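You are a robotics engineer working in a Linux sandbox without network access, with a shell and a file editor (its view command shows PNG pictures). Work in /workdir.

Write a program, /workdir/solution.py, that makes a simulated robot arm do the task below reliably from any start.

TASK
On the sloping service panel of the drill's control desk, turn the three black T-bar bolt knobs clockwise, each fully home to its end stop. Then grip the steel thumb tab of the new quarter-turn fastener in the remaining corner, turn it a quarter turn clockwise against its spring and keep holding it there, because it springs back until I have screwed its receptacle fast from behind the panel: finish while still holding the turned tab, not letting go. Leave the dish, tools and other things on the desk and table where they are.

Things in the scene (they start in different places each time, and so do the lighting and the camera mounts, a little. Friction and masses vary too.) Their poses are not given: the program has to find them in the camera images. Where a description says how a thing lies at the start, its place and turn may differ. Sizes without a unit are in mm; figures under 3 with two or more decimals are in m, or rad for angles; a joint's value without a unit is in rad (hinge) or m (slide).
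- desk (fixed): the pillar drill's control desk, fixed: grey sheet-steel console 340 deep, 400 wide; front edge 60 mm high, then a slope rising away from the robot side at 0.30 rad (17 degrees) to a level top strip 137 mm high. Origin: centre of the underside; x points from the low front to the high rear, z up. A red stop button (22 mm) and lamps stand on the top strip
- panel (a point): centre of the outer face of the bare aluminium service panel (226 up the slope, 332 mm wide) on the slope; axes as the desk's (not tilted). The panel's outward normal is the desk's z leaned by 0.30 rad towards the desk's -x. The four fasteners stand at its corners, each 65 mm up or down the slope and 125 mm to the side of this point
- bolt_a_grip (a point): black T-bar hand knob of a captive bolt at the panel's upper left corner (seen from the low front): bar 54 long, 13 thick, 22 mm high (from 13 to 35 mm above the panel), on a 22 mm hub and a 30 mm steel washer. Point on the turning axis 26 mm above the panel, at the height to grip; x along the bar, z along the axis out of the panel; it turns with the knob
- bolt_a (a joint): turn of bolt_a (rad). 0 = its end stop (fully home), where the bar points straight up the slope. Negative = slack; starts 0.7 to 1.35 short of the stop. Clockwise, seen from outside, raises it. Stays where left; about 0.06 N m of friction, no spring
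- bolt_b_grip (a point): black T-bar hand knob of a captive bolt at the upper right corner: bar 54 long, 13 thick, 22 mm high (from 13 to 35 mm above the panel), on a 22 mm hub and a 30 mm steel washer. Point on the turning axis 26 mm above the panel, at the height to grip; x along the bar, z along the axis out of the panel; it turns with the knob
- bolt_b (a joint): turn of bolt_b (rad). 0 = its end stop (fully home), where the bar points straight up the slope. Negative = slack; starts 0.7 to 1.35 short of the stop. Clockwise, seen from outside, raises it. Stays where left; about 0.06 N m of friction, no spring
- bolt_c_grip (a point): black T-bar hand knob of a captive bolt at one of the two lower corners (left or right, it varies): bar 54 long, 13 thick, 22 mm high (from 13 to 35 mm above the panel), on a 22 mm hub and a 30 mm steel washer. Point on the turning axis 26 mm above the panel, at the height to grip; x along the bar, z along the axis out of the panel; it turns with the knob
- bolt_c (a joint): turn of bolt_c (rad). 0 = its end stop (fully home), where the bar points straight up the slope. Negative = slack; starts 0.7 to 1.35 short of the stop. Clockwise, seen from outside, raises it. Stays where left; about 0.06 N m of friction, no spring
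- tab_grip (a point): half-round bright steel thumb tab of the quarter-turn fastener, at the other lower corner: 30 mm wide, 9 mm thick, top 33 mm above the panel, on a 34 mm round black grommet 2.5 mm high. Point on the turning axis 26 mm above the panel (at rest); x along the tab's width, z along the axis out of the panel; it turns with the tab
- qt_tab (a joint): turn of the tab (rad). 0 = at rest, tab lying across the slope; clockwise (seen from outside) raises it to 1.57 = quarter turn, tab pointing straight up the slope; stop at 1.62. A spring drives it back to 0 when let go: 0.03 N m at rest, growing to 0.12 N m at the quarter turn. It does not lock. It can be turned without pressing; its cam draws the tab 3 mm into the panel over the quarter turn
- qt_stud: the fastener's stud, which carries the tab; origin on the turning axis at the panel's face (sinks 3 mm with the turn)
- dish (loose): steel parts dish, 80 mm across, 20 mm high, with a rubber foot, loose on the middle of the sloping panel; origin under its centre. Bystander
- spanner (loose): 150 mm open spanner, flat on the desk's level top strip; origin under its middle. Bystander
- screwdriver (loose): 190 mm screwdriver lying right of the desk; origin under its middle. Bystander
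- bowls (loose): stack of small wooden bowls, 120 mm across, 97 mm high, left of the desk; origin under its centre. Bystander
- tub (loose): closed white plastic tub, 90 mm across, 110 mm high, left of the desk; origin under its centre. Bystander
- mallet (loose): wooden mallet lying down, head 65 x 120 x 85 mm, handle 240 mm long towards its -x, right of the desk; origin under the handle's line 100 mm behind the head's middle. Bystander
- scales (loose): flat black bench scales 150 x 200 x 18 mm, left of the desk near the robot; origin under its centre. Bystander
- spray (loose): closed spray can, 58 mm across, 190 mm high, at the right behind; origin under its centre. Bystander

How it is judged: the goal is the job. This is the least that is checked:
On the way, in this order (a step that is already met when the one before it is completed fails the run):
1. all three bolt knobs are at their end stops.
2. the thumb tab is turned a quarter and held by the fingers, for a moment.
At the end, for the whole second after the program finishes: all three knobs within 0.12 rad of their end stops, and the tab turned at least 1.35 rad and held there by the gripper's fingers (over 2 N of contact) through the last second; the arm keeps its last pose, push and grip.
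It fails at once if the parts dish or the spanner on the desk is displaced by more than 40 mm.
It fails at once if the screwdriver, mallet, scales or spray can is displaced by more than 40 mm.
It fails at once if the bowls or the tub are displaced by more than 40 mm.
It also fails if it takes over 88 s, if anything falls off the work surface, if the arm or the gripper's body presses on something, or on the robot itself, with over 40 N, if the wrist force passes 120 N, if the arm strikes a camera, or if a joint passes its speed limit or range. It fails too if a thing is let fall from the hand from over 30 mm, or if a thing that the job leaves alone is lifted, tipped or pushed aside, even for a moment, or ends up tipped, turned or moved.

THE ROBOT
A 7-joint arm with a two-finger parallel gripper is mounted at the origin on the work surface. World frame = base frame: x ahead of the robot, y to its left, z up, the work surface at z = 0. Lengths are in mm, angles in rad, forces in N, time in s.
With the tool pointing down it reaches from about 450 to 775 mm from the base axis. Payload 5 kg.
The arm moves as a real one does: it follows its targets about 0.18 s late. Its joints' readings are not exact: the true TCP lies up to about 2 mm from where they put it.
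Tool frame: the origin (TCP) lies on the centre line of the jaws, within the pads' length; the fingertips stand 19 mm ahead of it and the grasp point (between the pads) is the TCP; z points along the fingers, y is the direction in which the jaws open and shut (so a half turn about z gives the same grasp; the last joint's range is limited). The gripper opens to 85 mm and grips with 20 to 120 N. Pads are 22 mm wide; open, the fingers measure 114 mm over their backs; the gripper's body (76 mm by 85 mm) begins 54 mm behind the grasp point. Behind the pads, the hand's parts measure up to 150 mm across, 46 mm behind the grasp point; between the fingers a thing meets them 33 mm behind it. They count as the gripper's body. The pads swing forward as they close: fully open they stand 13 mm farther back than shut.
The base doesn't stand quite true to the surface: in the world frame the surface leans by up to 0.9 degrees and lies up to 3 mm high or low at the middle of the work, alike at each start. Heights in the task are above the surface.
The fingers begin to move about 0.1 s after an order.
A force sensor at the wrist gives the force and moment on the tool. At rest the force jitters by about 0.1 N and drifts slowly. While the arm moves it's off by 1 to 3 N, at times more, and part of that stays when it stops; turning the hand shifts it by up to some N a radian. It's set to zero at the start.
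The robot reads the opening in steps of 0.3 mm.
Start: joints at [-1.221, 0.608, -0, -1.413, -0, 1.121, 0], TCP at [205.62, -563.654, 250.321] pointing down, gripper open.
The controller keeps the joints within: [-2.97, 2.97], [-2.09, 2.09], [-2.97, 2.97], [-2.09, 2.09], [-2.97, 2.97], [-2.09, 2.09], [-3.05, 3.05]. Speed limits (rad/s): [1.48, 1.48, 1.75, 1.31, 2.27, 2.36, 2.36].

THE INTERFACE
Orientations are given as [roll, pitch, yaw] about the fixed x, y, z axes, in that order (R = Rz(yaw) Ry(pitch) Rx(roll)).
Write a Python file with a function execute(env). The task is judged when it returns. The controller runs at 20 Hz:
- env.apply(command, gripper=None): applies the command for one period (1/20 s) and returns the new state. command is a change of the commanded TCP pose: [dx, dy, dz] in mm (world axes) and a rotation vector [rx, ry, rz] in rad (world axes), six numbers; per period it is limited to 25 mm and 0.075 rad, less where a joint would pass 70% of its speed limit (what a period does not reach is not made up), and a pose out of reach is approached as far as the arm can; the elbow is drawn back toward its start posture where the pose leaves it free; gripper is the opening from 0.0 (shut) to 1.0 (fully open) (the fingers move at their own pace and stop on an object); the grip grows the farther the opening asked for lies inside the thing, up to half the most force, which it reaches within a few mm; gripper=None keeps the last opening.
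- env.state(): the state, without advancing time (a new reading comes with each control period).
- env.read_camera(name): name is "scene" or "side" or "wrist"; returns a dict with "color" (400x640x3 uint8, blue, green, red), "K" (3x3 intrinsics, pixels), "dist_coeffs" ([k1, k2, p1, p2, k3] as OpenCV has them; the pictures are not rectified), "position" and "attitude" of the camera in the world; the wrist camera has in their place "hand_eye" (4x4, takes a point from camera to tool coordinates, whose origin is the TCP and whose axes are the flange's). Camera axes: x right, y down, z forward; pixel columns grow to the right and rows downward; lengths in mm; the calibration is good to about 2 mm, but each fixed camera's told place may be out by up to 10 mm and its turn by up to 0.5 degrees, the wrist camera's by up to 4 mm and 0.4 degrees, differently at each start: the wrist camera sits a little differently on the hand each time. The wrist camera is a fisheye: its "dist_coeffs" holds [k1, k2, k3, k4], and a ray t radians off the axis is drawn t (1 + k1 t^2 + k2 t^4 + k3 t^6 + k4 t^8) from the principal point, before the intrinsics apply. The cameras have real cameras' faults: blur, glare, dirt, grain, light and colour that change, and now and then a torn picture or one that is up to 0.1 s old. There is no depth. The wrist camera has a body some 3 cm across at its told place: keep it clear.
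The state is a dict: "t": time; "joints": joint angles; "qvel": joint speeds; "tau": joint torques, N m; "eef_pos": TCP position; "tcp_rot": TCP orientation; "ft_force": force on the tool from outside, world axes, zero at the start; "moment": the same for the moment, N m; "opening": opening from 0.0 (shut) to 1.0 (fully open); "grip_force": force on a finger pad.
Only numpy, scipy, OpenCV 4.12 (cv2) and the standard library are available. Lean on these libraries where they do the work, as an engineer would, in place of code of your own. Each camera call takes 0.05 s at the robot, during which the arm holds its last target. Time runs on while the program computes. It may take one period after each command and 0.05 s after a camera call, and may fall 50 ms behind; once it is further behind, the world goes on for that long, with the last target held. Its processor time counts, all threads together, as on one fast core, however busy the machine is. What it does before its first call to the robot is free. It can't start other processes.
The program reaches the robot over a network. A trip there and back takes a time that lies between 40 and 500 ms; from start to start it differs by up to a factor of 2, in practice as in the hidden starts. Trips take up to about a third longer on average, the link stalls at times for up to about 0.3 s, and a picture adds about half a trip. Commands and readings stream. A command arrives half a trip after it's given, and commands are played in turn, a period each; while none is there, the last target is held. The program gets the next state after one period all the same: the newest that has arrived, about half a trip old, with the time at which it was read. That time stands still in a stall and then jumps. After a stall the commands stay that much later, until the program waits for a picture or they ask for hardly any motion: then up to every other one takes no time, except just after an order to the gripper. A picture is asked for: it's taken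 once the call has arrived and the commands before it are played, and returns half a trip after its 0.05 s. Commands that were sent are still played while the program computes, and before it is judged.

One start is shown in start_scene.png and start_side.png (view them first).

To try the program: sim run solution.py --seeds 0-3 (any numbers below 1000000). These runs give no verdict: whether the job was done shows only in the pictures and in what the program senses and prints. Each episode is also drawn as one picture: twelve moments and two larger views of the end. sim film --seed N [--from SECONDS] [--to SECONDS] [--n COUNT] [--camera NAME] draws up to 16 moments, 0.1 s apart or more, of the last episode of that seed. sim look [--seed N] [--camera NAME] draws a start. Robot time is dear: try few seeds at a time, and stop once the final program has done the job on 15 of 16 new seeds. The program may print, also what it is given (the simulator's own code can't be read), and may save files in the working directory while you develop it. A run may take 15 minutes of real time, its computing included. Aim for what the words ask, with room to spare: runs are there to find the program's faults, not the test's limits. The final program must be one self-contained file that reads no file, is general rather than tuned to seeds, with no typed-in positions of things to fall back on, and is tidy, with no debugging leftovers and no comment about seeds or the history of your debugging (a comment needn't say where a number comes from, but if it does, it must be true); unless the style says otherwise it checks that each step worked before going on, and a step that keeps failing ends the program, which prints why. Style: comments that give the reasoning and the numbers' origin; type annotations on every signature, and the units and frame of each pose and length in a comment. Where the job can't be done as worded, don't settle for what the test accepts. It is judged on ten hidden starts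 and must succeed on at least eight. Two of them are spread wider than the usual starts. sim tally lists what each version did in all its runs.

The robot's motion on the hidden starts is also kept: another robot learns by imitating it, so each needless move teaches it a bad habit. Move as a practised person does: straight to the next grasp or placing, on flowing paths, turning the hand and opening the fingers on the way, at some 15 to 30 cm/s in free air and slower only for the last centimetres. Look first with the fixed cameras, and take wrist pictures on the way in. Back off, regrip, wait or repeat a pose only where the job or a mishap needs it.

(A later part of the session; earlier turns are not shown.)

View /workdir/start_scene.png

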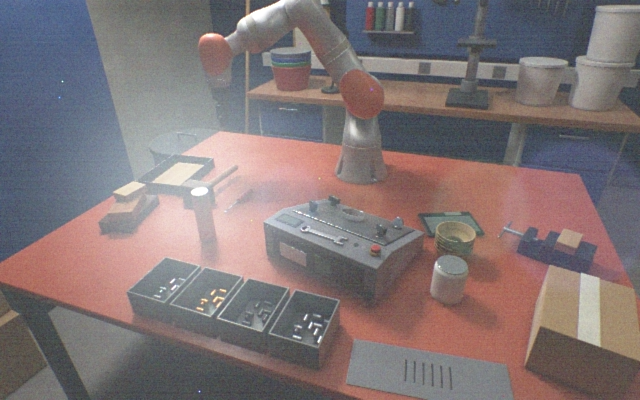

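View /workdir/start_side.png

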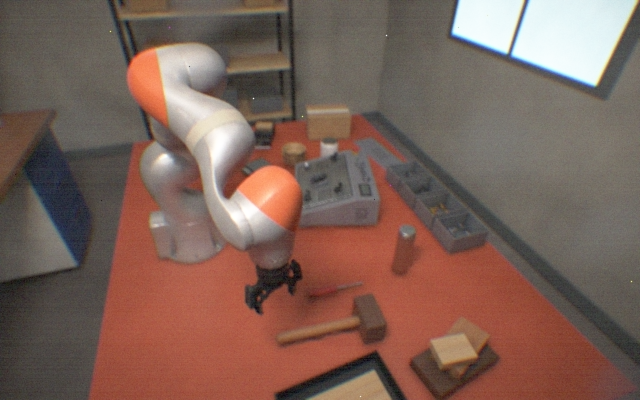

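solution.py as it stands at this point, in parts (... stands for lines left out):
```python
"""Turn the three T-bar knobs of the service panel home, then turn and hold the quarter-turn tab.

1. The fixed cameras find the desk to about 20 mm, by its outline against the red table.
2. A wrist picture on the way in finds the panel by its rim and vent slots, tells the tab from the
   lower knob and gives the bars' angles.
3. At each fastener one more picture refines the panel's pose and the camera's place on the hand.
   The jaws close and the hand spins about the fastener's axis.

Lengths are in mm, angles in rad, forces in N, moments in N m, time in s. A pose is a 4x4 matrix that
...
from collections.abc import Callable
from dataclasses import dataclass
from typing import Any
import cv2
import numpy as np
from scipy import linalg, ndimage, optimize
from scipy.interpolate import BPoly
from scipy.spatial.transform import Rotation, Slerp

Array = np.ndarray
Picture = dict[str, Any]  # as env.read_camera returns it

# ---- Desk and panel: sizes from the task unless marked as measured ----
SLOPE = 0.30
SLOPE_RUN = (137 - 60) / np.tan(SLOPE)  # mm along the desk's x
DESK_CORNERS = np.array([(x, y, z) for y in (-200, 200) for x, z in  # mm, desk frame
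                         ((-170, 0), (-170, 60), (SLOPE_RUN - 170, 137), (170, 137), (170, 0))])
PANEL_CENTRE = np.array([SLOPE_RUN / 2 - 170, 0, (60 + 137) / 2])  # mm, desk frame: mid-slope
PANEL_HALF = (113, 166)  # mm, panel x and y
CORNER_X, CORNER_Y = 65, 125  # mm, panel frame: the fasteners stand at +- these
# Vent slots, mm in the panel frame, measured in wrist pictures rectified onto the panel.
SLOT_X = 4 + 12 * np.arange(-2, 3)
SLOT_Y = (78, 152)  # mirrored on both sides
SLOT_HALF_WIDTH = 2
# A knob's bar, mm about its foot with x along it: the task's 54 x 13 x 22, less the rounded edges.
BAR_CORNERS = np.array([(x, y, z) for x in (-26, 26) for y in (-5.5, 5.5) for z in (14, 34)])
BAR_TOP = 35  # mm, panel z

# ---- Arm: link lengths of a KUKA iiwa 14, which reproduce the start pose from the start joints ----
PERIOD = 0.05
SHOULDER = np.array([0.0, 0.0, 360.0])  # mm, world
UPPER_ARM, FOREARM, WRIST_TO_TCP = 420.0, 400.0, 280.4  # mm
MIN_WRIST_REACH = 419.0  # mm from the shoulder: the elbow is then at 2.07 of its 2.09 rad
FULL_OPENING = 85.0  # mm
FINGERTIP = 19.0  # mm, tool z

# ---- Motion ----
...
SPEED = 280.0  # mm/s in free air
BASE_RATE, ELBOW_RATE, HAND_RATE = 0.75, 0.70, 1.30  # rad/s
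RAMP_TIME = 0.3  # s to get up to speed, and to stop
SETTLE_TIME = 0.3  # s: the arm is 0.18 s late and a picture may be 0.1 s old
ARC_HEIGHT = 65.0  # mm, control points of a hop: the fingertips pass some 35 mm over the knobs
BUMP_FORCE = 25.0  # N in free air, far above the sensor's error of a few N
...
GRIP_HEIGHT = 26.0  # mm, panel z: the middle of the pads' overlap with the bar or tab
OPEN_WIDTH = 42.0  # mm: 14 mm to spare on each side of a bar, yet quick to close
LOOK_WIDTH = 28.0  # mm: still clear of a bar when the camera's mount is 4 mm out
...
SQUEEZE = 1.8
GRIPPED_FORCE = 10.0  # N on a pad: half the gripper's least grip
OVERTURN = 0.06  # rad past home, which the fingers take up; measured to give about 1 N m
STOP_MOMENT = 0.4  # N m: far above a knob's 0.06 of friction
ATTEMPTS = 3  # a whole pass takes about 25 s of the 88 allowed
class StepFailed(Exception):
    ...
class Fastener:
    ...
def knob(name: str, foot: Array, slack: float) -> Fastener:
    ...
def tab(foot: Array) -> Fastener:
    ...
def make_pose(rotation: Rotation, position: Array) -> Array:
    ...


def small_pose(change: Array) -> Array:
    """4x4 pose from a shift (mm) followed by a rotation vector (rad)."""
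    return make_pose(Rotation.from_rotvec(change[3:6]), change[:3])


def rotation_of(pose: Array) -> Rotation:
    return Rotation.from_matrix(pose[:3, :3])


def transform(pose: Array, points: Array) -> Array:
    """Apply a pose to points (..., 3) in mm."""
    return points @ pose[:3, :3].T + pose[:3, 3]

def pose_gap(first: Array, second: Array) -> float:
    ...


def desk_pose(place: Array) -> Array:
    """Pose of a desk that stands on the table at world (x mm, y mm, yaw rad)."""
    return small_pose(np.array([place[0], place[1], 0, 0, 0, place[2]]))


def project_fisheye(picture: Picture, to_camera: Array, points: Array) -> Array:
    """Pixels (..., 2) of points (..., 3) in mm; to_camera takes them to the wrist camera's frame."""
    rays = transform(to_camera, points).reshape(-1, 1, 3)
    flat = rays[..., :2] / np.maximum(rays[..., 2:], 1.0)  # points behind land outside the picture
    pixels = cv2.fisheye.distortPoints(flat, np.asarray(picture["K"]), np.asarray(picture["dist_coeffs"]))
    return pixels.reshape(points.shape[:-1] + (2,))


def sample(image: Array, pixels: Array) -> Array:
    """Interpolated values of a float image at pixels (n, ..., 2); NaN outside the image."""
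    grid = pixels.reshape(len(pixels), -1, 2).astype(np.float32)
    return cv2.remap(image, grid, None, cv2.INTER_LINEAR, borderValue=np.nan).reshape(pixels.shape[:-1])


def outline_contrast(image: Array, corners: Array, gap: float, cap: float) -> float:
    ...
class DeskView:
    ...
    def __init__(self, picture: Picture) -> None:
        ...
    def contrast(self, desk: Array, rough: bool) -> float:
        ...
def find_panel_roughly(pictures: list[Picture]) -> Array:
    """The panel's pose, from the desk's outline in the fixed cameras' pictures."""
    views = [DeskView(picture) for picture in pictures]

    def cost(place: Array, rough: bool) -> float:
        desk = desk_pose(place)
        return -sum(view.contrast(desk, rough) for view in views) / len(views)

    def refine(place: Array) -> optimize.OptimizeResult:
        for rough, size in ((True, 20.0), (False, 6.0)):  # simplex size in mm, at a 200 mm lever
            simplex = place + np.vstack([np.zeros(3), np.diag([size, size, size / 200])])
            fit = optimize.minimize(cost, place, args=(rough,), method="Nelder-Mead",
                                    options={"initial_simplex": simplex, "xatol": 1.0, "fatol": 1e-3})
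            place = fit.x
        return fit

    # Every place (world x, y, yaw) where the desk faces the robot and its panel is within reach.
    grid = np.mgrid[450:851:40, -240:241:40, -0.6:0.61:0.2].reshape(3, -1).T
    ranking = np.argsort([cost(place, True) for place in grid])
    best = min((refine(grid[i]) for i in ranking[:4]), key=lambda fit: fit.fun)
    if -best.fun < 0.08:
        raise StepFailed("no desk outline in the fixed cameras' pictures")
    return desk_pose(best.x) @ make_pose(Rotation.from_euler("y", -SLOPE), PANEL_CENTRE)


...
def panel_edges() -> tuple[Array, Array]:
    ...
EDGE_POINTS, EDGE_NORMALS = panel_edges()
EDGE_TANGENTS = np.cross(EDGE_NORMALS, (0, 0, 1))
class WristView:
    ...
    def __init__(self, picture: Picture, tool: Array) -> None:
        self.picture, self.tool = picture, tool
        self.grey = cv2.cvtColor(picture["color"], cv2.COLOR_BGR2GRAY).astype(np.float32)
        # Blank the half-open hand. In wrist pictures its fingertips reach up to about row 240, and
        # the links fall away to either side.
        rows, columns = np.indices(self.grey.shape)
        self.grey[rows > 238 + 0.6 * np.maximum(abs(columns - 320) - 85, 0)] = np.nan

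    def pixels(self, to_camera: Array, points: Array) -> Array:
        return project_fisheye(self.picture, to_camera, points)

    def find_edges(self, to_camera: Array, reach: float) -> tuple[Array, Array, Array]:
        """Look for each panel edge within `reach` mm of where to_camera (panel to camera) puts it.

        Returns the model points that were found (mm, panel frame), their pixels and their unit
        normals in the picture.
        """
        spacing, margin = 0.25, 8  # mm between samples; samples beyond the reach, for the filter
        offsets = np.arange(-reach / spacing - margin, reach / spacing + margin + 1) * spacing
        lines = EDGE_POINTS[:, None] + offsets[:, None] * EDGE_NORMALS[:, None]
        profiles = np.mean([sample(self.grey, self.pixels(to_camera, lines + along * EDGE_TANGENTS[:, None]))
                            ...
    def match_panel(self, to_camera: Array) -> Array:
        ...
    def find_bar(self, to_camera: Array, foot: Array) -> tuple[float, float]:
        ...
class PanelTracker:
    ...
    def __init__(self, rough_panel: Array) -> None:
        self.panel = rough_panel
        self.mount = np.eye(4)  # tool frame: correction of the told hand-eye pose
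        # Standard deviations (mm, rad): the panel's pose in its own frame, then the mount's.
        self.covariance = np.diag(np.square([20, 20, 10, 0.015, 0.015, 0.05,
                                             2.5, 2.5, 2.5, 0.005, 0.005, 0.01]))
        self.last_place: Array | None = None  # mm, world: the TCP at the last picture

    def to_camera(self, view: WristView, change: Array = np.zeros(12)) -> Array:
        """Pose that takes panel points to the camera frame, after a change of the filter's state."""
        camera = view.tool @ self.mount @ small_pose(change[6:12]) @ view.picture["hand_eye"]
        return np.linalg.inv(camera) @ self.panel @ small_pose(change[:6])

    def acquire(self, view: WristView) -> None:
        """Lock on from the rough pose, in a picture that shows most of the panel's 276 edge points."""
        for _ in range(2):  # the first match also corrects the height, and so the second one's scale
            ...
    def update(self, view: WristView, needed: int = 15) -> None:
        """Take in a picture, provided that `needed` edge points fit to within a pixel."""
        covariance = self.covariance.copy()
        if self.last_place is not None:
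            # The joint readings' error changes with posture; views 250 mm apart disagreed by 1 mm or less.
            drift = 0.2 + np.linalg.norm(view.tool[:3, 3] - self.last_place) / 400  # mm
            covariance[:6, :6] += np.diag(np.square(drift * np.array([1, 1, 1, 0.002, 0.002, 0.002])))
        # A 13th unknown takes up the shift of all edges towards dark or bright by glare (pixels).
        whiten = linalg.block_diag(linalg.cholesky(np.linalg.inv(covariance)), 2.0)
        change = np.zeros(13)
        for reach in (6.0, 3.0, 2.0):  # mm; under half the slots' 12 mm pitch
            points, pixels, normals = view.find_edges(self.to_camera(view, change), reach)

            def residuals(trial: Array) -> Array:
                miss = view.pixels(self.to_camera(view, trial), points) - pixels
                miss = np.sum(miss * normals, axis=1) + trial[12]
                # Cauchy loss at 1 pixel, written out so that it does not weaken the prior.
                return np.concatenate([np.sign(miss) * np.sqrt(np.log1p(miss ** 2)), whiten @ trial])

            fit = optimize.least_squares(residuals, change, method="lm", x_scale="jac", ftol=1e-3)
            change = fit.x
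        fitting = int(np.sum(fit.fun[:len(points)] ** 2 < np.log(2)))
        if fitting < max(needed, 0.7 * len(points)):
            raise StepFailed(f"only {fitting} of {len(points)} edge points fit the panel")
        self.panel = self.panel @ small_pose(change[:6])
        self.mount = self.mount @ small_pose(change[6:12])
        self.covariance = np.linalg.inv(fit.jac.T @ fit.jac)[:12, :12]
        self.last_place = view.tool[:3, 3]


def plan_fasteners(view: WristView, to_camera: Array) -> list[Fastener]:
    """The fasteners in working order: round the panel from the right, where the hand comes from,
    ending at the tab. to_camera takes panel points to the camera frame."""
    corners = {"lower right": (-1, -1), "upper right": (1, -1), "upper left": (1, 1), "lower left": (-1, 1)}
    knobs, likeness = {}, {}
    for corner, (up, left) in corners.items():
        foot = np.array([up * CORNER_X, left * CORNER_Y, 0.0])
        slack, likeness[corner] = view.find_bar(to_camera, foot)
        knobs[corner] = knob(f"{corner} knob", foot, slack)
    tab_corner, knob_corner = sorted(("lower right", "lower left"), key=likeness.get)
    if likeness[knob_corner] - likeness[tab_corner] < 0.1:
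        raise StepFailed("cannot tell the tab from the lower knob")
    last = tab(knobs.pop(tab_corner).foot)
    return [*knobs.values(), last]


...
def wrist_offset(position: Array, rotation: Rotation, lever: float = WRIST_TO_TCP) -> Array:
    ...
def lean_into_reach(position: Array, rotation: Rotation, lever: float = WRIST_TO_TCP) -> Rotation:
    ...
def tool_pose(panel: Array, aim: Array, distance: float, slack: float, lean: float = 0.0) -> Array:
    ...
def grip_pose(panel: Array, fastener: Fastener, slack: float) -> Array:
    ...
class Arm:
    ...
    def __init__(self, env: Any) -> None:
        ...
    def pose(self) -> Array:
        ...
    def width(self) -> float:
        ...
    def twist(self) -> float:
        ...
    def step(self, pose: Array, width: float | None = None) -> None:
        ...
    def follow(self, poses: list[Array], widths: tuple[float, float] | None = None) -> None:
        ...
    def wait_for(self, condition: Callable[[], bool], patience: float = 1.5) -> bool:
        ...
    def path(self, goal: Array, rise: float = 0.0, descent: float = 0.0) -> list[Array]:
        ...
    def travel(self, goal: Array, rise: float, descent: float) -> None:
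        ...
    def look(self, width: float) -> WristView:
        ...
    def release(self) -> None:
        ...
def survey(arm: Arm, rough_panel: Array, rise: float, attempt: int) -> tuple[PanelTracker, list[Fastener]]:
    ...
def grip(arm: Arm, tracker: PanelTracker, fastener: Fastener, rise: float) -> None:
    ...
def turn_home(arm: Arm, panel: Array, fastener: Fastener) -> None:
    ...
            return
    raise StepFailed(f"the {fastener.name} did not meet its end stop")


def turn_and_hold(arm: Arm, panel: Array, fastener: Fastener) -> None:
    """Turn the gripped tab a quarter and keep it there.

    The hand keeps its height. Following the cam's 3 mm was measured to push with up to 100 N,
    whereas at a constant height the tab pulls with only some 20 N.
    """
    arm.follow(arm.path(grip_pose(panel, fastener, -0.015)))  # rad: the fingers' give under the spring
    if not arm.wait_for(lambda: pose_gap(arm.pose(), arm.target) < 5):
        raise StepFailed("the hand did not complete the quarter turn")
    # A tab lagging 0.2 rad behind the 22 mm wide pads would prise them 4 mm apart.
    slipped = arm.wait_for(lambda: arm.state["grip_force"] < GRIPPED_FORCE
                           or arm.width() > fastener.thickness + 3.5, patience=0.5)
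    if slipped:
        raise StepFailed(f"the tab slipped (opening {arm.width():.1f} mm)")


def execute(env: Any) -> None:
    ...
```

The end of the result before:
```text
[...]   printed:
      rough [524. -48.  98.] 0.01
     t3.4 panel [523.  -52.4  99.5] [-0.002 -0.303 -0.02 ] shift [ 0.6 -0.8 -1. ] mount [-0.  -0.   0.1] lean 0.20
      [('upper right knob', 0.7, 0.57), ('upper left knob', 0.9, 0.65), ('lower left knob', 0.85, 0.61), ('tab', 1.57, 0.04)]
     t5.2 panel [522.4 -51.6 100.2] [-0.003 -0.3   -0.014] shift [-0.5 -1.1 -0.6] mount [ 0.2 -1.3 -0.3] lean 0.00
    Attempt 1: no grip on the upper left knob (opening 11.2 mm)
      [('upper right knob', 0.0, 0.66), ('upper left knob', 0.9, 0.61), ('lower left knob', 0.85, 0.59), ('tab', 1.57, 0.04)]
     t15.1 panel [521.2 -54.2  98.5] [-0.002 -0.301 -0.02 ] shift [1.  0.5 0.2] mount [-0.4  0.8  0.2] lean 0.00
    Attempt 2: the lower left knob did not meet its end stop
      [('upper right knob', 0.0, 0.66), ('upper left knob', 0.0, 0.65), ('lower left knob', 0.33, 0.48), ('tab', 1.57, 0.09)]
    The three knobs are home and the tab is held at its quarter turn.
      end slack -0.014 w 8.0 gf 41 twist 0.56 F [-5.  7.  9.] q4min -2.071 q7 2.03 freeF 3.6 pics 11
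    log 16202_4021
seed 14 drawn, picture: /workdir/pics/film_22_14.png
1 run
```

```bash
cd /workdir; python3 - <<'E'
s=open('solution.py').read()
def rep(a,b):
    global s
    assert s.count(a)==1,a
    s=s.replace(a,b)
rep('''    The hand keeps its height. Following the cam's 3 mm was measured to push with up to 100 N,
    whereas at a constant height the tab pulls with only some 20 N.
''','''    The hand keeps its height. Measured at the wrist, following the cam's 3 mm with a firm grip pushes
    on the tab with up to 100 N, whereas a light grip at constant height sees some 20 N.
''')
rep('''def rotation_of(pose: Array) -> Rotation:
''','''def rotation_of(pose: Array) -> Rotation:
    """The rotation of a 4x4 pose."""
''')
rep('''    def pixels(self, to_camera: Array, points: Array) -> Array:
        return project_fisheye(self.picture, to_camera, points)
''','''    def pixels(self, to_camera: Array, points: Array) -> Array:
        """Pixels (..., 2) of points (..., 3) in mm; to_camera takes them to the camera frame."""
        rays = transform(to_camera, points).reshape(-1, 1, 3)
        flat = rays[..., :2] / np.maximum(rays[..., 2:], 1.0)  # points behind land outside the picture
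        pixels = cv2.fisheye.distortPoints(flat, np.asarray(self.picture["K"]),
                                           np.asarray(self.picture["dist_coeffs"]))
        return pixels.reshape(points.shape[:-1] + (2,))
''')
i=s.index('def project_fisheye');j=s.index('def sample(');s=s[:i]+s[j:]
rep('''change: Array = np.zeros(12)) -> Array:
        """Pose that takes panel points to the camera frame, after a change of the filter's state."""
''','''change: Array | None = None) -> Array:
        """Pose that takes panel points to the camera frame, perhaps after a change of the filter's state."""
        change = np.zeros(12) if change is None else change
''')
rep("to about 20 mm, by","to about 30 mm, by")
rep("SLOPE = 0.30\n","SLOPE = 0.30  # rad\n")
rep("PERIOD = 0.05\n","PERIOD = 0.05  # s\n")
rep("    if -best.fun < 0.08:\n","    if -best.fun < 0.08:  # a fraction of what a visible outline gives, even in glare\n")
rep("likeness[tab_corner] < 0.1:","likeness[tab_corner] < 0.12:  # in wrist pictures they differ by 0.3 or more")
rep("views 250 mm apart disagreed by 1 mm or less.","views 250 mm apart differ by about 1 mm.")
open('solution.py','w').write(s)
E
cat solution.py; awk 'length>120' solution.py
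```

```bash
cd /workdir; cat > v5.py <<'E'
from solution import *
import pickle,glob
for f in sorted(glob.glob('data/r_*')):
    d=pickle.load(open(f,'rb'));c=[p[1] for p in d['pics'][:2]];W=d['ev'][-1][0];R=find_panel_roughly(c)
    D=R@np.linalg.inv(make_pose(Rotation.from_euler("y", -SLOPE), PANEL_CENTRE))
    W0,Mo,i=d['ev'][0];n,p,s,_=d['pics'][i];v=WristView(p,make_pose(Rotation.from_euler('xyz',s['tcp_rot']),s['eef_pos']))
    ne=len(v.find_edges(np.linalg.inv(v.tool@Mo@p['hand_eye'])@W0,2.)[0])
    ok=[]
    for e in((55,0,0),(-55,0,0),(0,65,0),(0,-65,0),(0,0,.25),(40,40,-.2)):
        t=PanelTracker(small_pose(np.array([e[0],e[1],0,0,0,0.]))@make_pose(Rotation.from_euler('z',e[2])*rotation_of(W),W[:3,3]))
        try: t.acquire(v); ok.append(round(pose_gap(t.panel,W0),1))
        except StepFailed: ok.append(None)
    print(f,(R-W)[:2,3].round(),[round(DeskView(x).contrast(D,False),2) for x in c],ne,ok)
E
python3 v5.py
```

```text
"""Turn the three T-bar knobs of the service panel home, then turn and hold the quarter-turn tab.

1. The fixed cameras find the desk to about 30 mm, by its outline against the red table.
2. A wrist picture on the way in finds the panel by its rim and vent slots, tells the tab from the
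   lower knob and gives the bars' angles.
3. At each fastener one more picture refines the panel's pose and the camera's place on the hand.
   The jaws close and the hand spins about the fastener's axis.

Lengths are in mm, angles in rad, forces in N, moments in N m, time in s. A pose is a 4x4 matrix that
takes points from the named frame to the world, unless its comment says otherwise. Frames:
  desk:  origin at the centre of the underside, x from the low front to the rear, z up;
  panel: origin at the centre of the outer face, x up the slope, y to the left, z out of the panel;
  tool:  origin at the TCP, z along the fingers, y the direction in which the jaws open.
A fastener's "slack" is the angle of its bar or tab, anticlockwise from straight up the slope, so
every fastener is turned to slack 0.
"""
from collections.abc import Callable
from dataclasses import dataclass
from typing import Any

import cv2
import numpy as np
from scipy import linalg, ndimage, optimize
from scipy.interpolate import BPoly
from scipy.spatial.transform import Rotation, Slerp

Array = np.ndarray
Picture = dict[str, Any]  # as env.read_camera returns it

# ---- Desk and panel: sizes from the task unless marked as measured ----
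SLOPE = 0.30  # rad
SLOPE_RUN = (137 - 60) / np.tan(SLOPE)  # mm along the desk's x
DESK_CORNERS = np.array([(x, y, z) for y in (-200, 200) for x, z in  # mm, desk frame
                         ((-170, 0), (-170, 60), (SLOPE_RUN - 170, 137), (170, 137), (170, 0))])
PANEL_CENTRE = np.array([SLOPE_RUN / 2 - 170, 0, (60 + 137) / 2])  # mm, desk frame: mid-slope
PANEL_HALF = (113, 166)  # mm, panel x and y
CORNER_X, CORNER_Y = 65, 125  # mm, panel frame: the fasteners stand at +- these
# Vent slots, mm in the panel frame, measured in wrist pictures rectified onto the panel.
SLOT_X = 4 + 12 * np.arange(-2, 3)
SLOT_Y = (78, 152)  # mirrored on both sides
SLOT_HALF_WIDTH = 2
# A knob's bar, mm about its foot with x along it: the task's 54 x 13 x 22, less the rounded edges.
BAR_CORNERS = np.array([(x, y, z) for x in (-26, 26) for y in (-5.5, 5.5) for z in (14, 34)])
BAR_TOP = 35  # mm, panel z

# ---- Arm: link lengths of a KUKA iiwa 14, which reproduce the start pose from the start joints ----
PERIOD = 0.05  # s
SHOULDER = np.array([0.0, 0.0, 360.0])  # mm, world
UPPER_ARM, FOREARM, WRIST_TO_TCP = 420.0, 400.0, 280.4  # mm
MIN_WRIST_REACH = 419.0  # mm from the shoulder: the elbow is then at 2.07 of its 2.09 rad
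FULL_OPENING = 85.0  # mm
FINGERTIP = 19.0  # mm, tool z

# ---- Motion ----
# The controller drops what exceeds 70% of a joint's speed limit (1.04 rad/s at the base, 0.92 at
# the elbow, 1.65 at the last joint), so paths are timed to stay below that.
SPEED = 280.0  # mm/s in free air
BASE_RATE, ELBOW_RATE, HAND_RATE = 0.75, 0.70, 1.30  # rad/s
RAMP_TIME = 0.3  # s to get up to speed, and to stop
SETTLE_TIME = 0.3  # s: the arm is 0.18 s late and a picture may be 0.1 s old
ARC_HEIGHT = 65.0  # mm, control points of a hop: the fingertips pass some 35 mm over the knobs
BUMP_FORCE = 25.0  # N in free air, far above the sensor's error of a few N

# ---- Gripping ----
GRIP_HEIGHT = 26.0  # mm, panel z: the middle of the pads' overlap with the bar or tab
OPEN_WIDTH = 42.0  # mm: 14 mm to spare on each side of a bar, yet quick to close
LOOK_WIDTH = 28.0  # mm: still clear of a bar when the camera's mount is 4 mm out
# mm asked for inside the thing; measured to grip with about 40 N. The arm is stiff along the
# fingers, and a grip this light slips before the wrist is loaded much.
SQUEEZE = 1.8
GRIPPED_FORCE = 10.0  # N on a pad: half the gripper's least grip
OVERTURN = 0.06  # rad past home, which the fingers take up; measured to give about 1 N m
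STOP_MOMENT = 0.4  # N m: far above a knob's 0.06 of friction
ATTEMPTS = 3  # a whole pass takes about 25 s of the 88 allowed


class StepFailed(Exception):
    """A step did not have the effect it should have."""


@dataclass
class Fastener:
    """A knob or the tab."""
    name: str
    foot: Array  # mm, panel frame: where its axis meets the panel
    slack: float  # rad
    thickness: float  # mm between the pads
    tip_height: float  # mm, panel z of the fingertips when gripping


def knob(name: str, foot: Array, slack: float) -> Fastener:
    """The fingertips stay 6 mm above the hub (13 mm high), which is wider than the bar."""
    return Fastener(name, foot, slack, thickness=13.0, tip_height=19.0)


def tab(foot: Array) -> Fastener:
    """The tab narrows to its round top, so it is gripped lower down, where it fills the pads."""
    return Fastener("tab", foot, np.pi / 2, thickness=9.0, tip_height=14.0)


# ---------------------------------------------------------------- geometry

def make_pose(rotation: Rotation, position: Array) -> Array:
    """4x4 pose from a rotation and a position in mm."""
    pose = np.eye(4)
    pose[:3, :3], pose[:3, 3] = rotation.as_matrix(), position
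    return pose


def small_pose(change: Array) -> Array:
    """4x4 pose from a shift (mm) followed by a rotation vector (rad)."""
    return make_pose(Rotation.from_rotvec(change[3:6]), change[:3])


def rotation_of(pose: Array) -> Rotation:
    """The rotation of a 4x4 pose."""
    return Rotation.from_matrix(pose[:3, :3])


def transform(pose: Array, points: Array) -> Array:
    """Apply a pose to points (..., 3) in mm."""
    return points @ pose[:3, :3].T + pose[:3, 3]


def pose_gap(first: Array, second: Array) -> float:
    """How far apart two poses are, in mm; their turn counts at a lever of 100 mm."""
    turn = (rotation_of(first) * rotation_of(second).inv()).magnitude()
    return float(np.linalg.norm(first[:3, 3] - second[:3, 3]) + 100 * turn)


def desk_pose(place: Array) -> Array:
    """Pose of a desk that stands on the table at world (x mm, y mm, yaw rad)."""
    return small_pose(np.array([place[0], place[1], 0, 0, 0, place[2]]))


def sample(image: Array, pixels: Array) -> Array:
    """Interpolated values of a float image at pixels (n, ..., 2); NaN outside the image."""
    grid = pixels.reshape(len(pixels), -1, 2).astype(np.float32)
    return cv2.remap(image, grid, None, cv2.INTER_LINEAR, borderValue=np.nan).reshape(pixels.shape[:-1])


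def outline_contrast(image: Array, corners: Array, gap: float, cap: float) -> float:
    """Mean of the image `gap` pixels outside the convex outline of `corners` (pixels) less the same
    inside. No point counts for more than `cap`, so a long faint edge beats a short strong one."""
    outline = cv2.convexHull(corners.astype(np.float32))[:, 0]
    sides = np.roll(outline, -1, axis=0) - outline
    lengths = np.linalg.norm(sides, axis=1)
    outward = (sides[:, ::-1] * (1, -1) / lengths[:, None])[:, None]
    points = outline[:, None] + np.linspace(0.04, 0.96, 12)[:, None] * sides[:, None]
    step = sample(image, points + gap * outward) - sample(image, points - gap * outward)
    return float(np.average(np.clip(np.nan_to_num(step), -cap, cap).mean(axis=1), weights=lengths))


# ---------------------------------------------------------------- fixed cameras

class DeskView:
    """A fixed camera's picture, reduced to how red each pixel is."""

    def __init__(self, picture: Picture) -> None:
        camera = make_pose(Rotation.from_euler("xyz", picture["attitude"]), picture["position"])
        self.to_camera = np.linalg.inv(camera)  # world to camera
        self.intrinsics = np.asarray(picture["K"])
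        colour = cv2.undistort(picture["color"], self.intrinsics, np.asarray(picture["dist_coeffs"]))
        _, green, red = cv2.split(cv2.GaussianBlur(colour.astype(np.float32), (0, 0), 1.0))
        # A ratio, so shadow and exposure hardly matter: near 0 on the desk, 1 on most of the table.
        self.redness = np.clip((red - green) / (red + green + 10) / 0.25, 0, 1)
        self.blurred = cv2.GaussianBlur(self.redness, (0, 0), 3.0)

    def contrast(self, desk: Array, rough: bool) -> float:
        """How much redder it is just outside the outline of a desk at this pose than just inside."""
        rays = transform(self.to_camera @ desk, DESK_CORNERS) @ self.intrinsics.T
        image, gap = (self.blurred, 6.0) if rough else (self.redness, 2.0)
        return outline_contrast(image, rays[:, :2] / rays[:, 2:], gap, cap=1.0)


def find_panel_roughly(pictures: list[Picture]) -> Array:
    """The panel's pose, from the desk's outline in the fixed cameras' pictures."""
    views = [DeskView(picture) for picture in pictures]

    def cost(place: Array, rough: bool) -> float:
        desk = desk_pose(place)
        return -sum(view.contrast(desk, rough) for view in views) / len(views)

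    def refine(place: Array) -> optimize.OptimizeResult:
        for rough, size in ((True, 20.0), (False, 6.0)):  # simplex size in mm, at a 200 mm lever
            simplex = place + np.vstack([np.zeros(3), np.diag([size, size, size / 200])])
            fit = optimize.minimize(cost, place, args=(rough,), method="Nelder-Mead",
                                    options={"initial_simplex": simplex, "xatol": 1.0, "fatol": 1e-3})
            place = fit.x
        return fit

    # Every place (world x, y, yaw) where the desk faces the robot and its panel is within reach.
    grid = np.mgrid[450:851:40, -240:241:40, -0.6:0.61:0.2].reshape(3, -1).T
    ranking = np.argsort([cost(place, True) for place in grid])
    best = min((refine(grid[i]) for i in ranking[:4]), key=lambda fit: fit.fun)
    if -best.fun < 0.08:  # a fraction of what a visible outline gives, even in glare
        raise StepFailed("no desk outline in the fixed cameras' pictures")
    return desk_pose(best.x) @ make_pose(Rotation.from_euler("y", -SLOPE), PANEL_CENTRE)


# ---------------------------------------------------------------- wrist camera

def panel_edges() -> tuple[Array, Array]:
    """Points on the rim and the slots (mm, panel frame), and unit normals from bright to dark."""
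    rows = []
    for side in (-1, 1):
        rows += [(side * PANEL_HALF[0], y, 0, side, 0, 0) for y in range(-160, 161, 8)]
        rows += [(x, side * PANEL_HALF[1], 0, 0, side, 0) for x in range(-108, 109, 6)]
        for x in SLOT_X:
            rows += [(x, side * SLOT_Y[0], 0, 0, side, 0), (x, side * SLOT_Y[1], 0, 0, -side, 0)]
            rows += [(x + flank * SLOT_HALF_WIDTH, side * y, 0, -flank, 0, 0)
                     for flank in (-1, 1) for y in np.linspace(SLOT_Y[0] + 5, SLOT_Y[1] - 5, 5)]
    table = np.array(rows, dtype=float)
    return table[:, :3], table[:, 3:]


EDGE_POINTS, EDGE_NORMALS = panel_edges()
EDGE_TANGENTS = np.cross(EDGE_NORMALS, (0, 0, 1))


class WristView:
    """A wrist picture and the tool's pose when it was taken."""

    def __init__(self, picture: Picture, tool: Array) -> None:
        self.picture, self.tool = picture, tool
        self.grey = cv2.cvtColor(picture["color"], cv2.COLOR_BGR2GRAY).astype(np.float32)
        # Blank the half-open hand. In wrist pictures its fingertips reach up to about row 240, and
        # the links fall away to either side.
        rows, columns = np.indices(self.grey.shape)
        self.grey[rows > 238 + 0.6 * np.maximum(abs(columns - 320) - 85, 0)] = np.nan

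    def pixels(self, to_camera: Array, points: Array) -> Array:
        """Pixels (..., 2) of points (..., 3) in mm; to_camera takes them to the camera frame."""
        rays = transform(to_camera, points).reshape(-1, 1, 3)
        flat = rays[..., :2] / np.maximum(rays[..., 2:], 1.0)  # points behind land outside the picture
        pixels = cv2.fisheye.distortPoints(flat, np.asarray(self.picture["K"]),
                                           np.asarray(self.picture["dist_coeffs"]))
        return pixels.reshape(points.shape[:-1] + (2,))

    def find_edges(self, to_camera: Array, reach: float) -> tuple[Array, Array, Array]:
        """Look for each panel edge within `reach` mm of where to_camera (panel to camera) puts it.

        Returns the model points that were found (mm, panel frame), their pixels and their unit
        normals in the picture.
        """
        spacing, margin = 0.25, 8  # mm between samples; samples beyond the reach, for the filter
        offsets = np.arange(-reach / spacing - margin, reach / spacing + margin + 1) * spacing
        lines = EDGE_POINTS[:, None] + offsets[:, None] * EDGE_NORMALS[:, None]
        profiles = np.mean([sample(self.grey, self.pixels(to_camera, lines + along * EDGE_TANGENTS[:, None]))
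                            for along in (-1, 0, 1)], axis=0)
        visible = np.isfinite(profiles).all(axis=1)
        profiles = np.nan_to_num(profiles)
        fall = -ndimage.gaussian_filter1d(profiles, 2.5, axis=1, order=1)
        peak = fall[:, margin:-margin].argmax(axis=1) + margin
        index = np.arange(len(peak))
        bright, dark = profiles[index, peak - 6], profiles[index, peak + 6]
        # A real edge darkens by 30% and by more than the grain, and peaks inside the search range.
        found = visible & (dark < 0.7 * bright) & (bright - dark > 8) & (abs(offsets[peak]) < reach)
        points = lines[index, peak][found]
        if len(points) == 0:
            raise StepFailed("no panel edges in the wrist picture")
        pixels = self.pixels(to_camera, points)
        along = self.pixels(to_camera, points + EDGE_TANGENTS[found]) - pixels
        across = self.pixels(to_camera, points + EDGE_NORMALS[found]) - pixels
        normals = along[:, ::-1] * (1, -1) / np.linalg.norm(along, axis=1, keepdims=True)
        normals *= np.sign(np.sum(normals * across, axis=1, keepdims=True))
        return EDGE_POINTS[found], pixels, normals

    def match_panel(self, to_camera: Array) -> Array:
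        """The shift and turn within its plane (a pose in the panel frame) that best lays the panel's
        dark lines on the picture's; searches about 80 mm and 0.3 rad each way."""
        cell = 2.0  # mm per cell of the rectified picture
        half_picture, half_pattern = np.array([120, 140]), np.array([80, 100])  # cells, panel x and y
        cells = np.moveaxis(np.indices(2 * half_picture + 1), 0, -1) - half_picture
        plane = np.dstack([cells * cell, np.zeros(cells.shape[:2])])
        # A black-hat of the logarithm picks out thin dark lines alike in any light.
        log_grey = np.log(np.nan_to_num(self.grey) + 8)
        lines = np.minimum(cv2.morphologyEx(log_grey, cv2.MORPH_BLACKHAT, np.ones((7, 7))), 0.7)
        rectified = np.nan_to_num(sample(cv2.GaussianBlur(lines, (0, 0), 1.5), self.pixels(to_camera, plane)))
        matches = []
        for turn in np.arange(-0.3, 0.301, 0.02):
            dark = Rotation.from_euler("z", turn).apply(EDGE_POINTS + 1.5 * EDGE_NORMALS)[:, :2]
            pattern = np.zeros(2 * half_pattern + 1, np.float32)
< truncated lines 284-345 >
...ol[:3, 3] - self.last_place) / 400  # mm
            covariance[:6, :6] += np.diag(np.square(drift * np.array([1, 1, 1, 0.002, 0.002, 0.002])))
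        # A 13th unknown takes up the shift of all edges towards dark or bright by glare (pixels).
        whiten = linalg.block_diag(linalg.cholesky(np.linalg.inv(covariance)), 2.0)
        change = np.zeros(13)
        for reach in (6.0, 3.0, 2.0):  # mm; under half the slots' 12 mm pitch
            points, pixels, normals = view.find_edges(self.to_camera(view, change), reach)

            def residuals(trial: Array) -> Array:
                miss = view.pixels(self.to_camera(view, trial), points) - pixels
                miss = np.sum(miss * normals, axis=1) + trial[12]
                # Cauchy loss at 1 pixel, written out so that it does not weaken the prior.
                return np.concatenate([np.sign(miss) * np.sqrt(np.log1p(miss ** 2)), whiten @ trial])

            fit = optimize.least_squares(residuals, change, method="lm", x_scale="jac", ftol=1e-3)
            change = fit.x
        fitting = int(np.sum(fit.fun[:len(points)] ** 2 < np.log(2)))
        if fitting < max(needed, 0.7 * len(points)):
            raise StepFailed(f"only {fitting} of {len(points)} edge points fit the panel")
        self.panel = self.panel @ small_pose(change[:6])
        self.mount = self.mount @ small_pose(change[6:12])
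        self.covariance = np.linalg.inv(fit.jac.T @ fit.jac)[:12, :12]
        self.last_place = view.tool[:3, 3]


def plan_fasteners(view: WristView, to_camera: Array) -> list[Fastener]:
    """The fasteners in working order: round the panel from the right, where the hand comes from,
    ending at the tab. to_camera takes panel points to the camera frame."""
    corners = {"lower right": (-1, -1), "upper right": (1, -1), "upper left": (1, 1), "lower left": (-1, 1)}
    knobs, likeness = {}, {}
    for corner, (up, left) in corners.items():
        foot = np.array([up * CORNER_X, left * CORNER_Y, 0.0])
        slack, likeness[corner] = view.find_bar(to_camera, foot)
        knobs[corner] = knob(f"{corner} knob", foot, slack)
    tab_corner, knob_corner = sorted(("lower right", "lower left"), key=likeness.get)
    if likeness[knob_corner] - likeness[tab_corner] < 0.12:  # in wrist pictures they differ by 0.3 or more
        raise StepFailed("cannot tell the tab from the lower knob")
    last = tab(knobs.pop(tab_corner).foot)
    return [*knobs.values(), last]


# ---------------------------------------------------------------- arm

def wrist_offset(position: Array, rotation: Rotation, lever: float = WRIST_TO_TCP) -> Array:
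    """Shoulder to wrist (mm, world axes), with the tool axis' point `lever` mm from the wrist at `position`."""
    return position - rotation.apply([0, 0, lever]) - SHOULDER


def lean_into_reach(position: Array, rotation: Rotation, lever: float = WRIST_TO_TCP) -> Rotation:
    """Lean the hand about `position` (mm, world) just enough to keep the elbow off its limit.

    Square to the slope, the wrist stands 83 mm nearer the base than the TCP, which is too near at
    the lower corners of a near desk. The pads drive a bar well enough when leaned, like a universal joint.
    """
    for _ in range(8):
        wrist = wrist_offset(position, rotation, lever)
        short = np.maximum(MIN_WRIST_REACH - np.linalg.norm(wrist, axis=-1, keepdims=True), 0)
        axis = np.cross(wrist, rotation.apply([0, 0, 1]))
        rotation = Rotation.from_rotvec(axis / np.linalg.norm(axis, axis=-1, keepdims=True) * short / lever) * rotation
    return rotation


def tool_pose(panel: Array, aim: Array, distance: float, slack: float, lean: float = 0.0) -> Array:
    """Tool pose that points at `aim` (mm, panel frame) from `distance` mm, with its x along a bar of
    this slack. `lean` (rad) tips it from the panel's normal towards the vertical."""
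    point = transform(panel, aim)
    rotation = rotation_of(panel) * Rotation.from_euler("YZX", [lean, slack, np.pi])
    rotation = lean_into_reach(point, rotation, WRIST_TO_TCP + distance)
    return make_pose(rotation, point - rotation.apply([0, 0, distance]))


def grip_pose(panel: Array, fastener: Fastener, slack: float) -> Array:
    """Tool pose that holds a fastener at this slack."""
    distance = FINGERTIP - (GRIP_HEIGHT - fastener.tip_height)
    return tool_pose(panel, fastener.foot + (0, 0, GRIP_HEIGHT), distance, slack)


class Arm:
    """Streams smooth paths to the robot and keeps track of the pose it has been sent to."""

    def __init__(self, env: Any) -> None:
        self.env = env
        self.state = env.state()
        self.target = self.pose()

    def pose(self) -> Array:
        """The tool's pose as last read."""
        return make_pose(Rotation.from_euler("xyz", self.state["tcp_rot"]), self.state["eef_pos"])

    def width(self) -> float:
        """The opening in mm."""
        return self.state["opening"] * FULL_OPENING

    def twist(self) -> float:
        """The moment (N m) with which the held thing resists a clockwise turn."""
        return float(-self.state["moment"] @ self.pose()[:3, 2])

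    def step(self, pose: Array, width: float | None = None) -> None:
        """Command a tool pose, and perhaps an opening in mm, for one period."""
        turn = (rotation_of(pose) * rotation_of(self.target).inv()).as_rotvec()
        command = np.concatenate([pose[:3, 3] - self.target[:3, 3], turn])
        self.state = self.env.apply(command, None if width is None else width / FULL_OPENING)
        self.target = pose

    def follow(self, poses: list[Array], widths: tuple[float, float] | None = None) -> None:
        """Command tool poses, one a period, perhaps easing the jaws between two openings in mm."""
        for count, pose in enumerate(poses, start=1):
            self.step(pose, None if widths is None else np.interp(count, (0, len(poses)), widths))

    def wait_for(self, condition: Callable[[], bool], patience: float = 1.5) -> bool:
        """Hold still until the readings meet a condition. The default patience (s) outlasts the
        slowest round trip, a stall of the link and the arm's lag together."""
        for _ in range(round(patience / PERIOD)):
            if condition():
                return True
            self.step(self.target)
        return condition()

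    def path(self, goal: Array, rise: float = 0.0, descent: float = 0.0) -> list[Array]:
        """Tool poses, one a period, along a Bezier curve to `goal`. It leaves along the fingers by
        up to `rise` mm and arrives along them from up to `descent` mm, turning the hand in between."""
        start, end = self.target[:3, 3], goal[:3, 3]
        up, down = start - rise * self.target[:3, 2], end - descent * goal[:3, 2]
        share = np.linspace(0, 1, 80)
        positions = BPoly(np.array([start, up, up, down, down, end])[:, None], [0, 1])(share)
        progress = BPoly(np.array([[0.0], [0], [0], [1], [1], [1]]), [0, 1])(share)
        ends = Rotation.concatenate([rotation_of(self.target), rotation_of(goal)])
        rotations = lean_into_reach(positions, Slerp([0, 1], ends)(np.clip(progress, 0, 1)))

        # Each stretch takes as long as its slowest part: the TCP, the base, the elbow or the hand.
        # The TCP slows down to 60 mm/s over the last 55 mm.
        speed = np.minimum(SPEED, 60 + 4 * np.linalg.norm(positions - end, axis=1))
        wrist = wrist_offset(positions, rotations)
        azimuth = np.unwrap(np.arctan2(wrist[:, 1], wrist[:, 0]))
        elbow = np.arccos(np.clip((np.sum(wrist ** 2, axis=1) - UPPER_ARM ** 2 - FOREARM ** 2)
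                                  / (2 * UPPER_ARM * FOREARM), -1, 1))
        on_arm = Rotation.from_euler("z", -azimuth[:, None]) * rotations
        needs = [np.linalg.norm(np.diff(positions, axis=0), axis=1) / speed[1:],
                 abs(np.diff(azimuth)) / BASE_RATE, abs(np.diff(elbow)) / ELBOW_RATE,
                 (on_arm[1:] * on_arm[:-1].inv()).magnitude() / HAND_RATE,
                 (rotations[1:] * rotations[:-1].inv()).magnitude() / HAND_RATE]
        clock = np.append(0, np.cumsum(np.max(needs, axis=0) + 1e-6))
        # Run through that timetable at a pace that swells and fades over RAMP_TIME.
        pace = np.convolve(np.ones(int(np.ceil(clock[-1] / PERIOD))), np.hanning(round(RAMP_TIME / PERIOD) + 2)[1:-1])
        moments = np.minimum(np.cumsum(pace) / pace.sum() * clock[-1], clock[-1])
        places = np.column_stack([np.interp(moments, clock, axis) for axis in positions.T])
        return [make_pose(turn, place) for turn, place in zip(Slerp(clock, rotations)(moments), places)]

    def travel(self, goal: Array, rise: float, descent: float) -> None:
        """Move through free air (see path), setting the jaws on the way; gives way at a bump."""
        limit = BUMP_FORCE + np.linalg.norm(self.state["ft_force"])
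        for pose in self.path(goal, rise, descent):
            self.step(pose, OPEN_WIDTH)
            if np.linalg.norm(self.state["ft_force"]) > limit:
                self.follow(self.path(self.pose()))  # take back the commands that ran on ahead
                raise StepFailed("the hand bumped into something")

    def look(self, width: float) -> WristView:
        """A wrist picture once the arm has settled in free air; the jaws go to `width` mm meanwhile."""
        self.follow([self.target] * round(SETTLE_TIME / PERIOD), (OPEN_WIDTH, width))
        for _ in range(8):
            earlier_pose, earlier_time = self.pose(), self.state["t"]
            picture = self.env.read_camera("wrist")
            self.state = self.env.state()
            if pose_gap(self.pose(), self.target) < 1.2:  # the last 0.5 mm or so close only slowly
                return WristView(picture, self.pose())
            if pose_gap(self.pose(), earlier_pose) < 0.2 and self.state["t"] > earlier_time + PERIOD:
                self.target = self.pose()  # at rest elsewhere: the controller dropped some motion
                return WristView(picture, self.pose())
        raise StepFailed("the arm does not come to rest")

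    def release(self) -> None:
        """Open the jaws until they are clear of what they held."""
        self.step(self.target, OPEN_WIDTH)
        if not self.wait_for(lambda: self.width() > 17 and self.state["grip_force"] < 1):  # mm, N
            raise StepFailed("the jaws do not open")


# ---------------------------------------------------------------- the job

def survey(arm: Arm, rough_panel: Array, rise: float, attempt: int) -> tuple[PanelTracker, list[Fastener]]:
    """Go to the desk (first rising by up to `rise` mm) and find the panel and its fasteners."""
    # mm, panel frame: over the right half, on the way to the first knob, and so low that the fingers
    # hide no fastener. A later attempt looks from farther left, where any glare falls differently.
    aim = np.array([-85.0, -85.0 + 60.0 * attempt, 0.0])
    arm.travel(tool_pose(rough_panel, aim, distance=200.0, slack=0.0, lean=0.2), rise, 0.0)
    view = arm.look(OPEN_WIDTH)
    tracker = PanelTracker(rough_panel)
    tracker.acquire(view)
    return tracker, plan_fasteners(view, tracker.to_camera(view))


def grip(arm: Arm, tracker: PanelTracker, fastener: Fastener, rise: float) -> None:
    """Hop to a fastener and close on it, centring by a picture taken while the jaws close."""
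    arm.travel(grip_pose(tracker.panel, fastener, fastener.slack), rise, ARC_HEIGHT)
    view = arm.look(LOOK_WIDTH)
    try:
        tracker.update(view)
    except StepFailed as failure:
        # The earlier pictures are good to a few mm, and the grip is checked below.
        print(f"{fastener.name}: {failure}; going by the earlier pictures")
    arm.follow(arm.path(grip_pose(tracker.panel, fastener, fastener.slack)),
               (LOOK_WIDTH, fastener.thickness - SQUEEZE))
    # A leaning hand closes up to some 5 mm wider; on a hub or across a bar it stays 9 mm wider or more.
    if not arm.wait_for(lambda: arm.state["grip_force"] > GRIPPED_FORCE and arm.width() < fastener.thickness + 7):
        raise StepFailed(f"no grip on the {fastener.name} (opening {arm.width():.1f} mm)")


def turn_home(arm: Arm, panel: Array, fastener: Fastener) -> None:
    """Turn the gripped knob until the wrist feels its end stop, and let go."""
    for overturn in (OVERTURN, 2.5 * OVERTURN):
        arm.follow(arm.path(grip_pose(panel, fastener, -overturn)))
        # The hand must be nearly there (10 mm is 0.1 rad), so that a jam is not taken for the stop.
        if arm.wait_for(lambda: arm.twist() > STOP_MOMENT and pose_gap(arm.pose(), arm.target) < 10):
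            arm.release()
            return
    raise StepFailed(f"the {fastener.name} did not meet its end stop")


def turn_and_hold(arm: Arm, panel: Array, fastener: Fastener) -> None:
    """Turn the gripped tab a quarter and keep it there.

    The hand keeps its height. Measured at the wrist, following the cam's 3 mm with a firm grip pushes
    on the tab with up to 100 N, whereas a light grip at constant height sees some 20 N.
    """
    arm.follow(arm.path(grip_pose(panel, fastener, -0.015)))  # rad: the fingers' give under the spring
    if not arm.wait_for(lambda: pose_gap(arm.pose(), arm.target) < 5):
        raise StepFailed("the hand did not complete the quarter turn")
    # A tab lagging 0.2 rad behind the 22 mm wide pads would prise them 4 mm apart.
    slipped = arm.wait_for(lambda: arm.state["grip_force"] < GRIPPED_FORCE
                           or arm.width() > fastener.thickness + 3.5, patience=0.5)
    if slipped:
        raise StepFailed(f"the tab slipped (opening {arm.width():.1f} mm)")


def execute(env: Any) -> None:
    """Do the job. After a mishap: let go, look at the panel afresh and carry on with what is left."""
    arm = Arm(env)
    home: set[str] = set()
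    tracker = None
    for attempt in range(ATTEMPTS):
        try:
            if tracker is None:
                rough_panel = find_panel_roughly([env.read_camera(name) for name in ("scene", "side")])
                tracker, fasteners = survey(arm, rough_panel, 0.0, attempt)
            else:
                arm.release()
                tracker, fasteners = survey(arm, tracker.panel, ARC_HEIGHT, attempt)
            *knobs, thumb_tab = fasteners
            rise = 0.0  # the hand is already high; from a knob it has to rise first
            for fastener in knobs:
                if fastener.name not in home:
                    grip(arm, tracker, fastener, rise)
                    turn_home(arm, tracker.panel, fastener)
                    home.add(fastener.name)
                    rise = ARC_HEIGHT
            grip(arm, tracker, thumb_tab, rise)
            turn_and_hold(arm, tracker.panel, thumb_tab)
            print("The three knobs are home and the tab is held at its quarter turn.")
            return
        except StepFailed as failure:
            print(f"Attempt {attempt + 1}: {failure}")
    print("Giving up: a step keeps failing.")
```

```text
data/r_15966_4266.pkl [5. 8.] [0.23, 0.44] 266 [0.1, 0.1, 0.1, 0.1, 0.1, 0.2]
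data/r_16026_4092.pkl [-16.  -1.] [0.48, 0.26] 186 [0.1, 0.1, 0.4, 0.1, 0.4, 0.2]
data/r_16057_4177.pkl [ 2. 13.] [0.44, 0.43] 255 [0.3, 0.0, 0.3, 0.0, 0.0, 0.1]
data/r_16070_3888.pkl [10.  3.] [0.41, 0.22] 244 [0.3, 0.0, 0.3, 0.3, 0.1, 0.2]
data/r_16083_4182.pkl [-19.   5.] [0.21, 0.38] 241 [0.1, 0.1, 0.0, 0.0, 0.1, 0.1]
data/r_16183_4279.pkl [-15. -16.] [0.2, 0.21] 233 [0.0, 0.4, 0.1, 0.1, 0.1, 0.2]
data/r_16202_4021.pkl [2. 4.] [0.45, 0.31] 256 [0.3, 0.3, 0.3, 0.3, 0.3, 0.2]
data/r_16206_4185.pkl [ 9. 12.] [0.48, 0.21] 245 [0.1, 0.1, 0.1, 0.1, 0.2, 0.1]
data/r_16211_4040.pkl [32.  6.] [0.28, 0.14] 223 [0.1, 0.1, 0.2, 0.2, 0.1, 0.1]
data/r_16248_4133.pkl [-3.  5.] [0.43, 0.38] 254 [0.2, 0.2, 0.2, 0.2, 0.2, 0.0]
```

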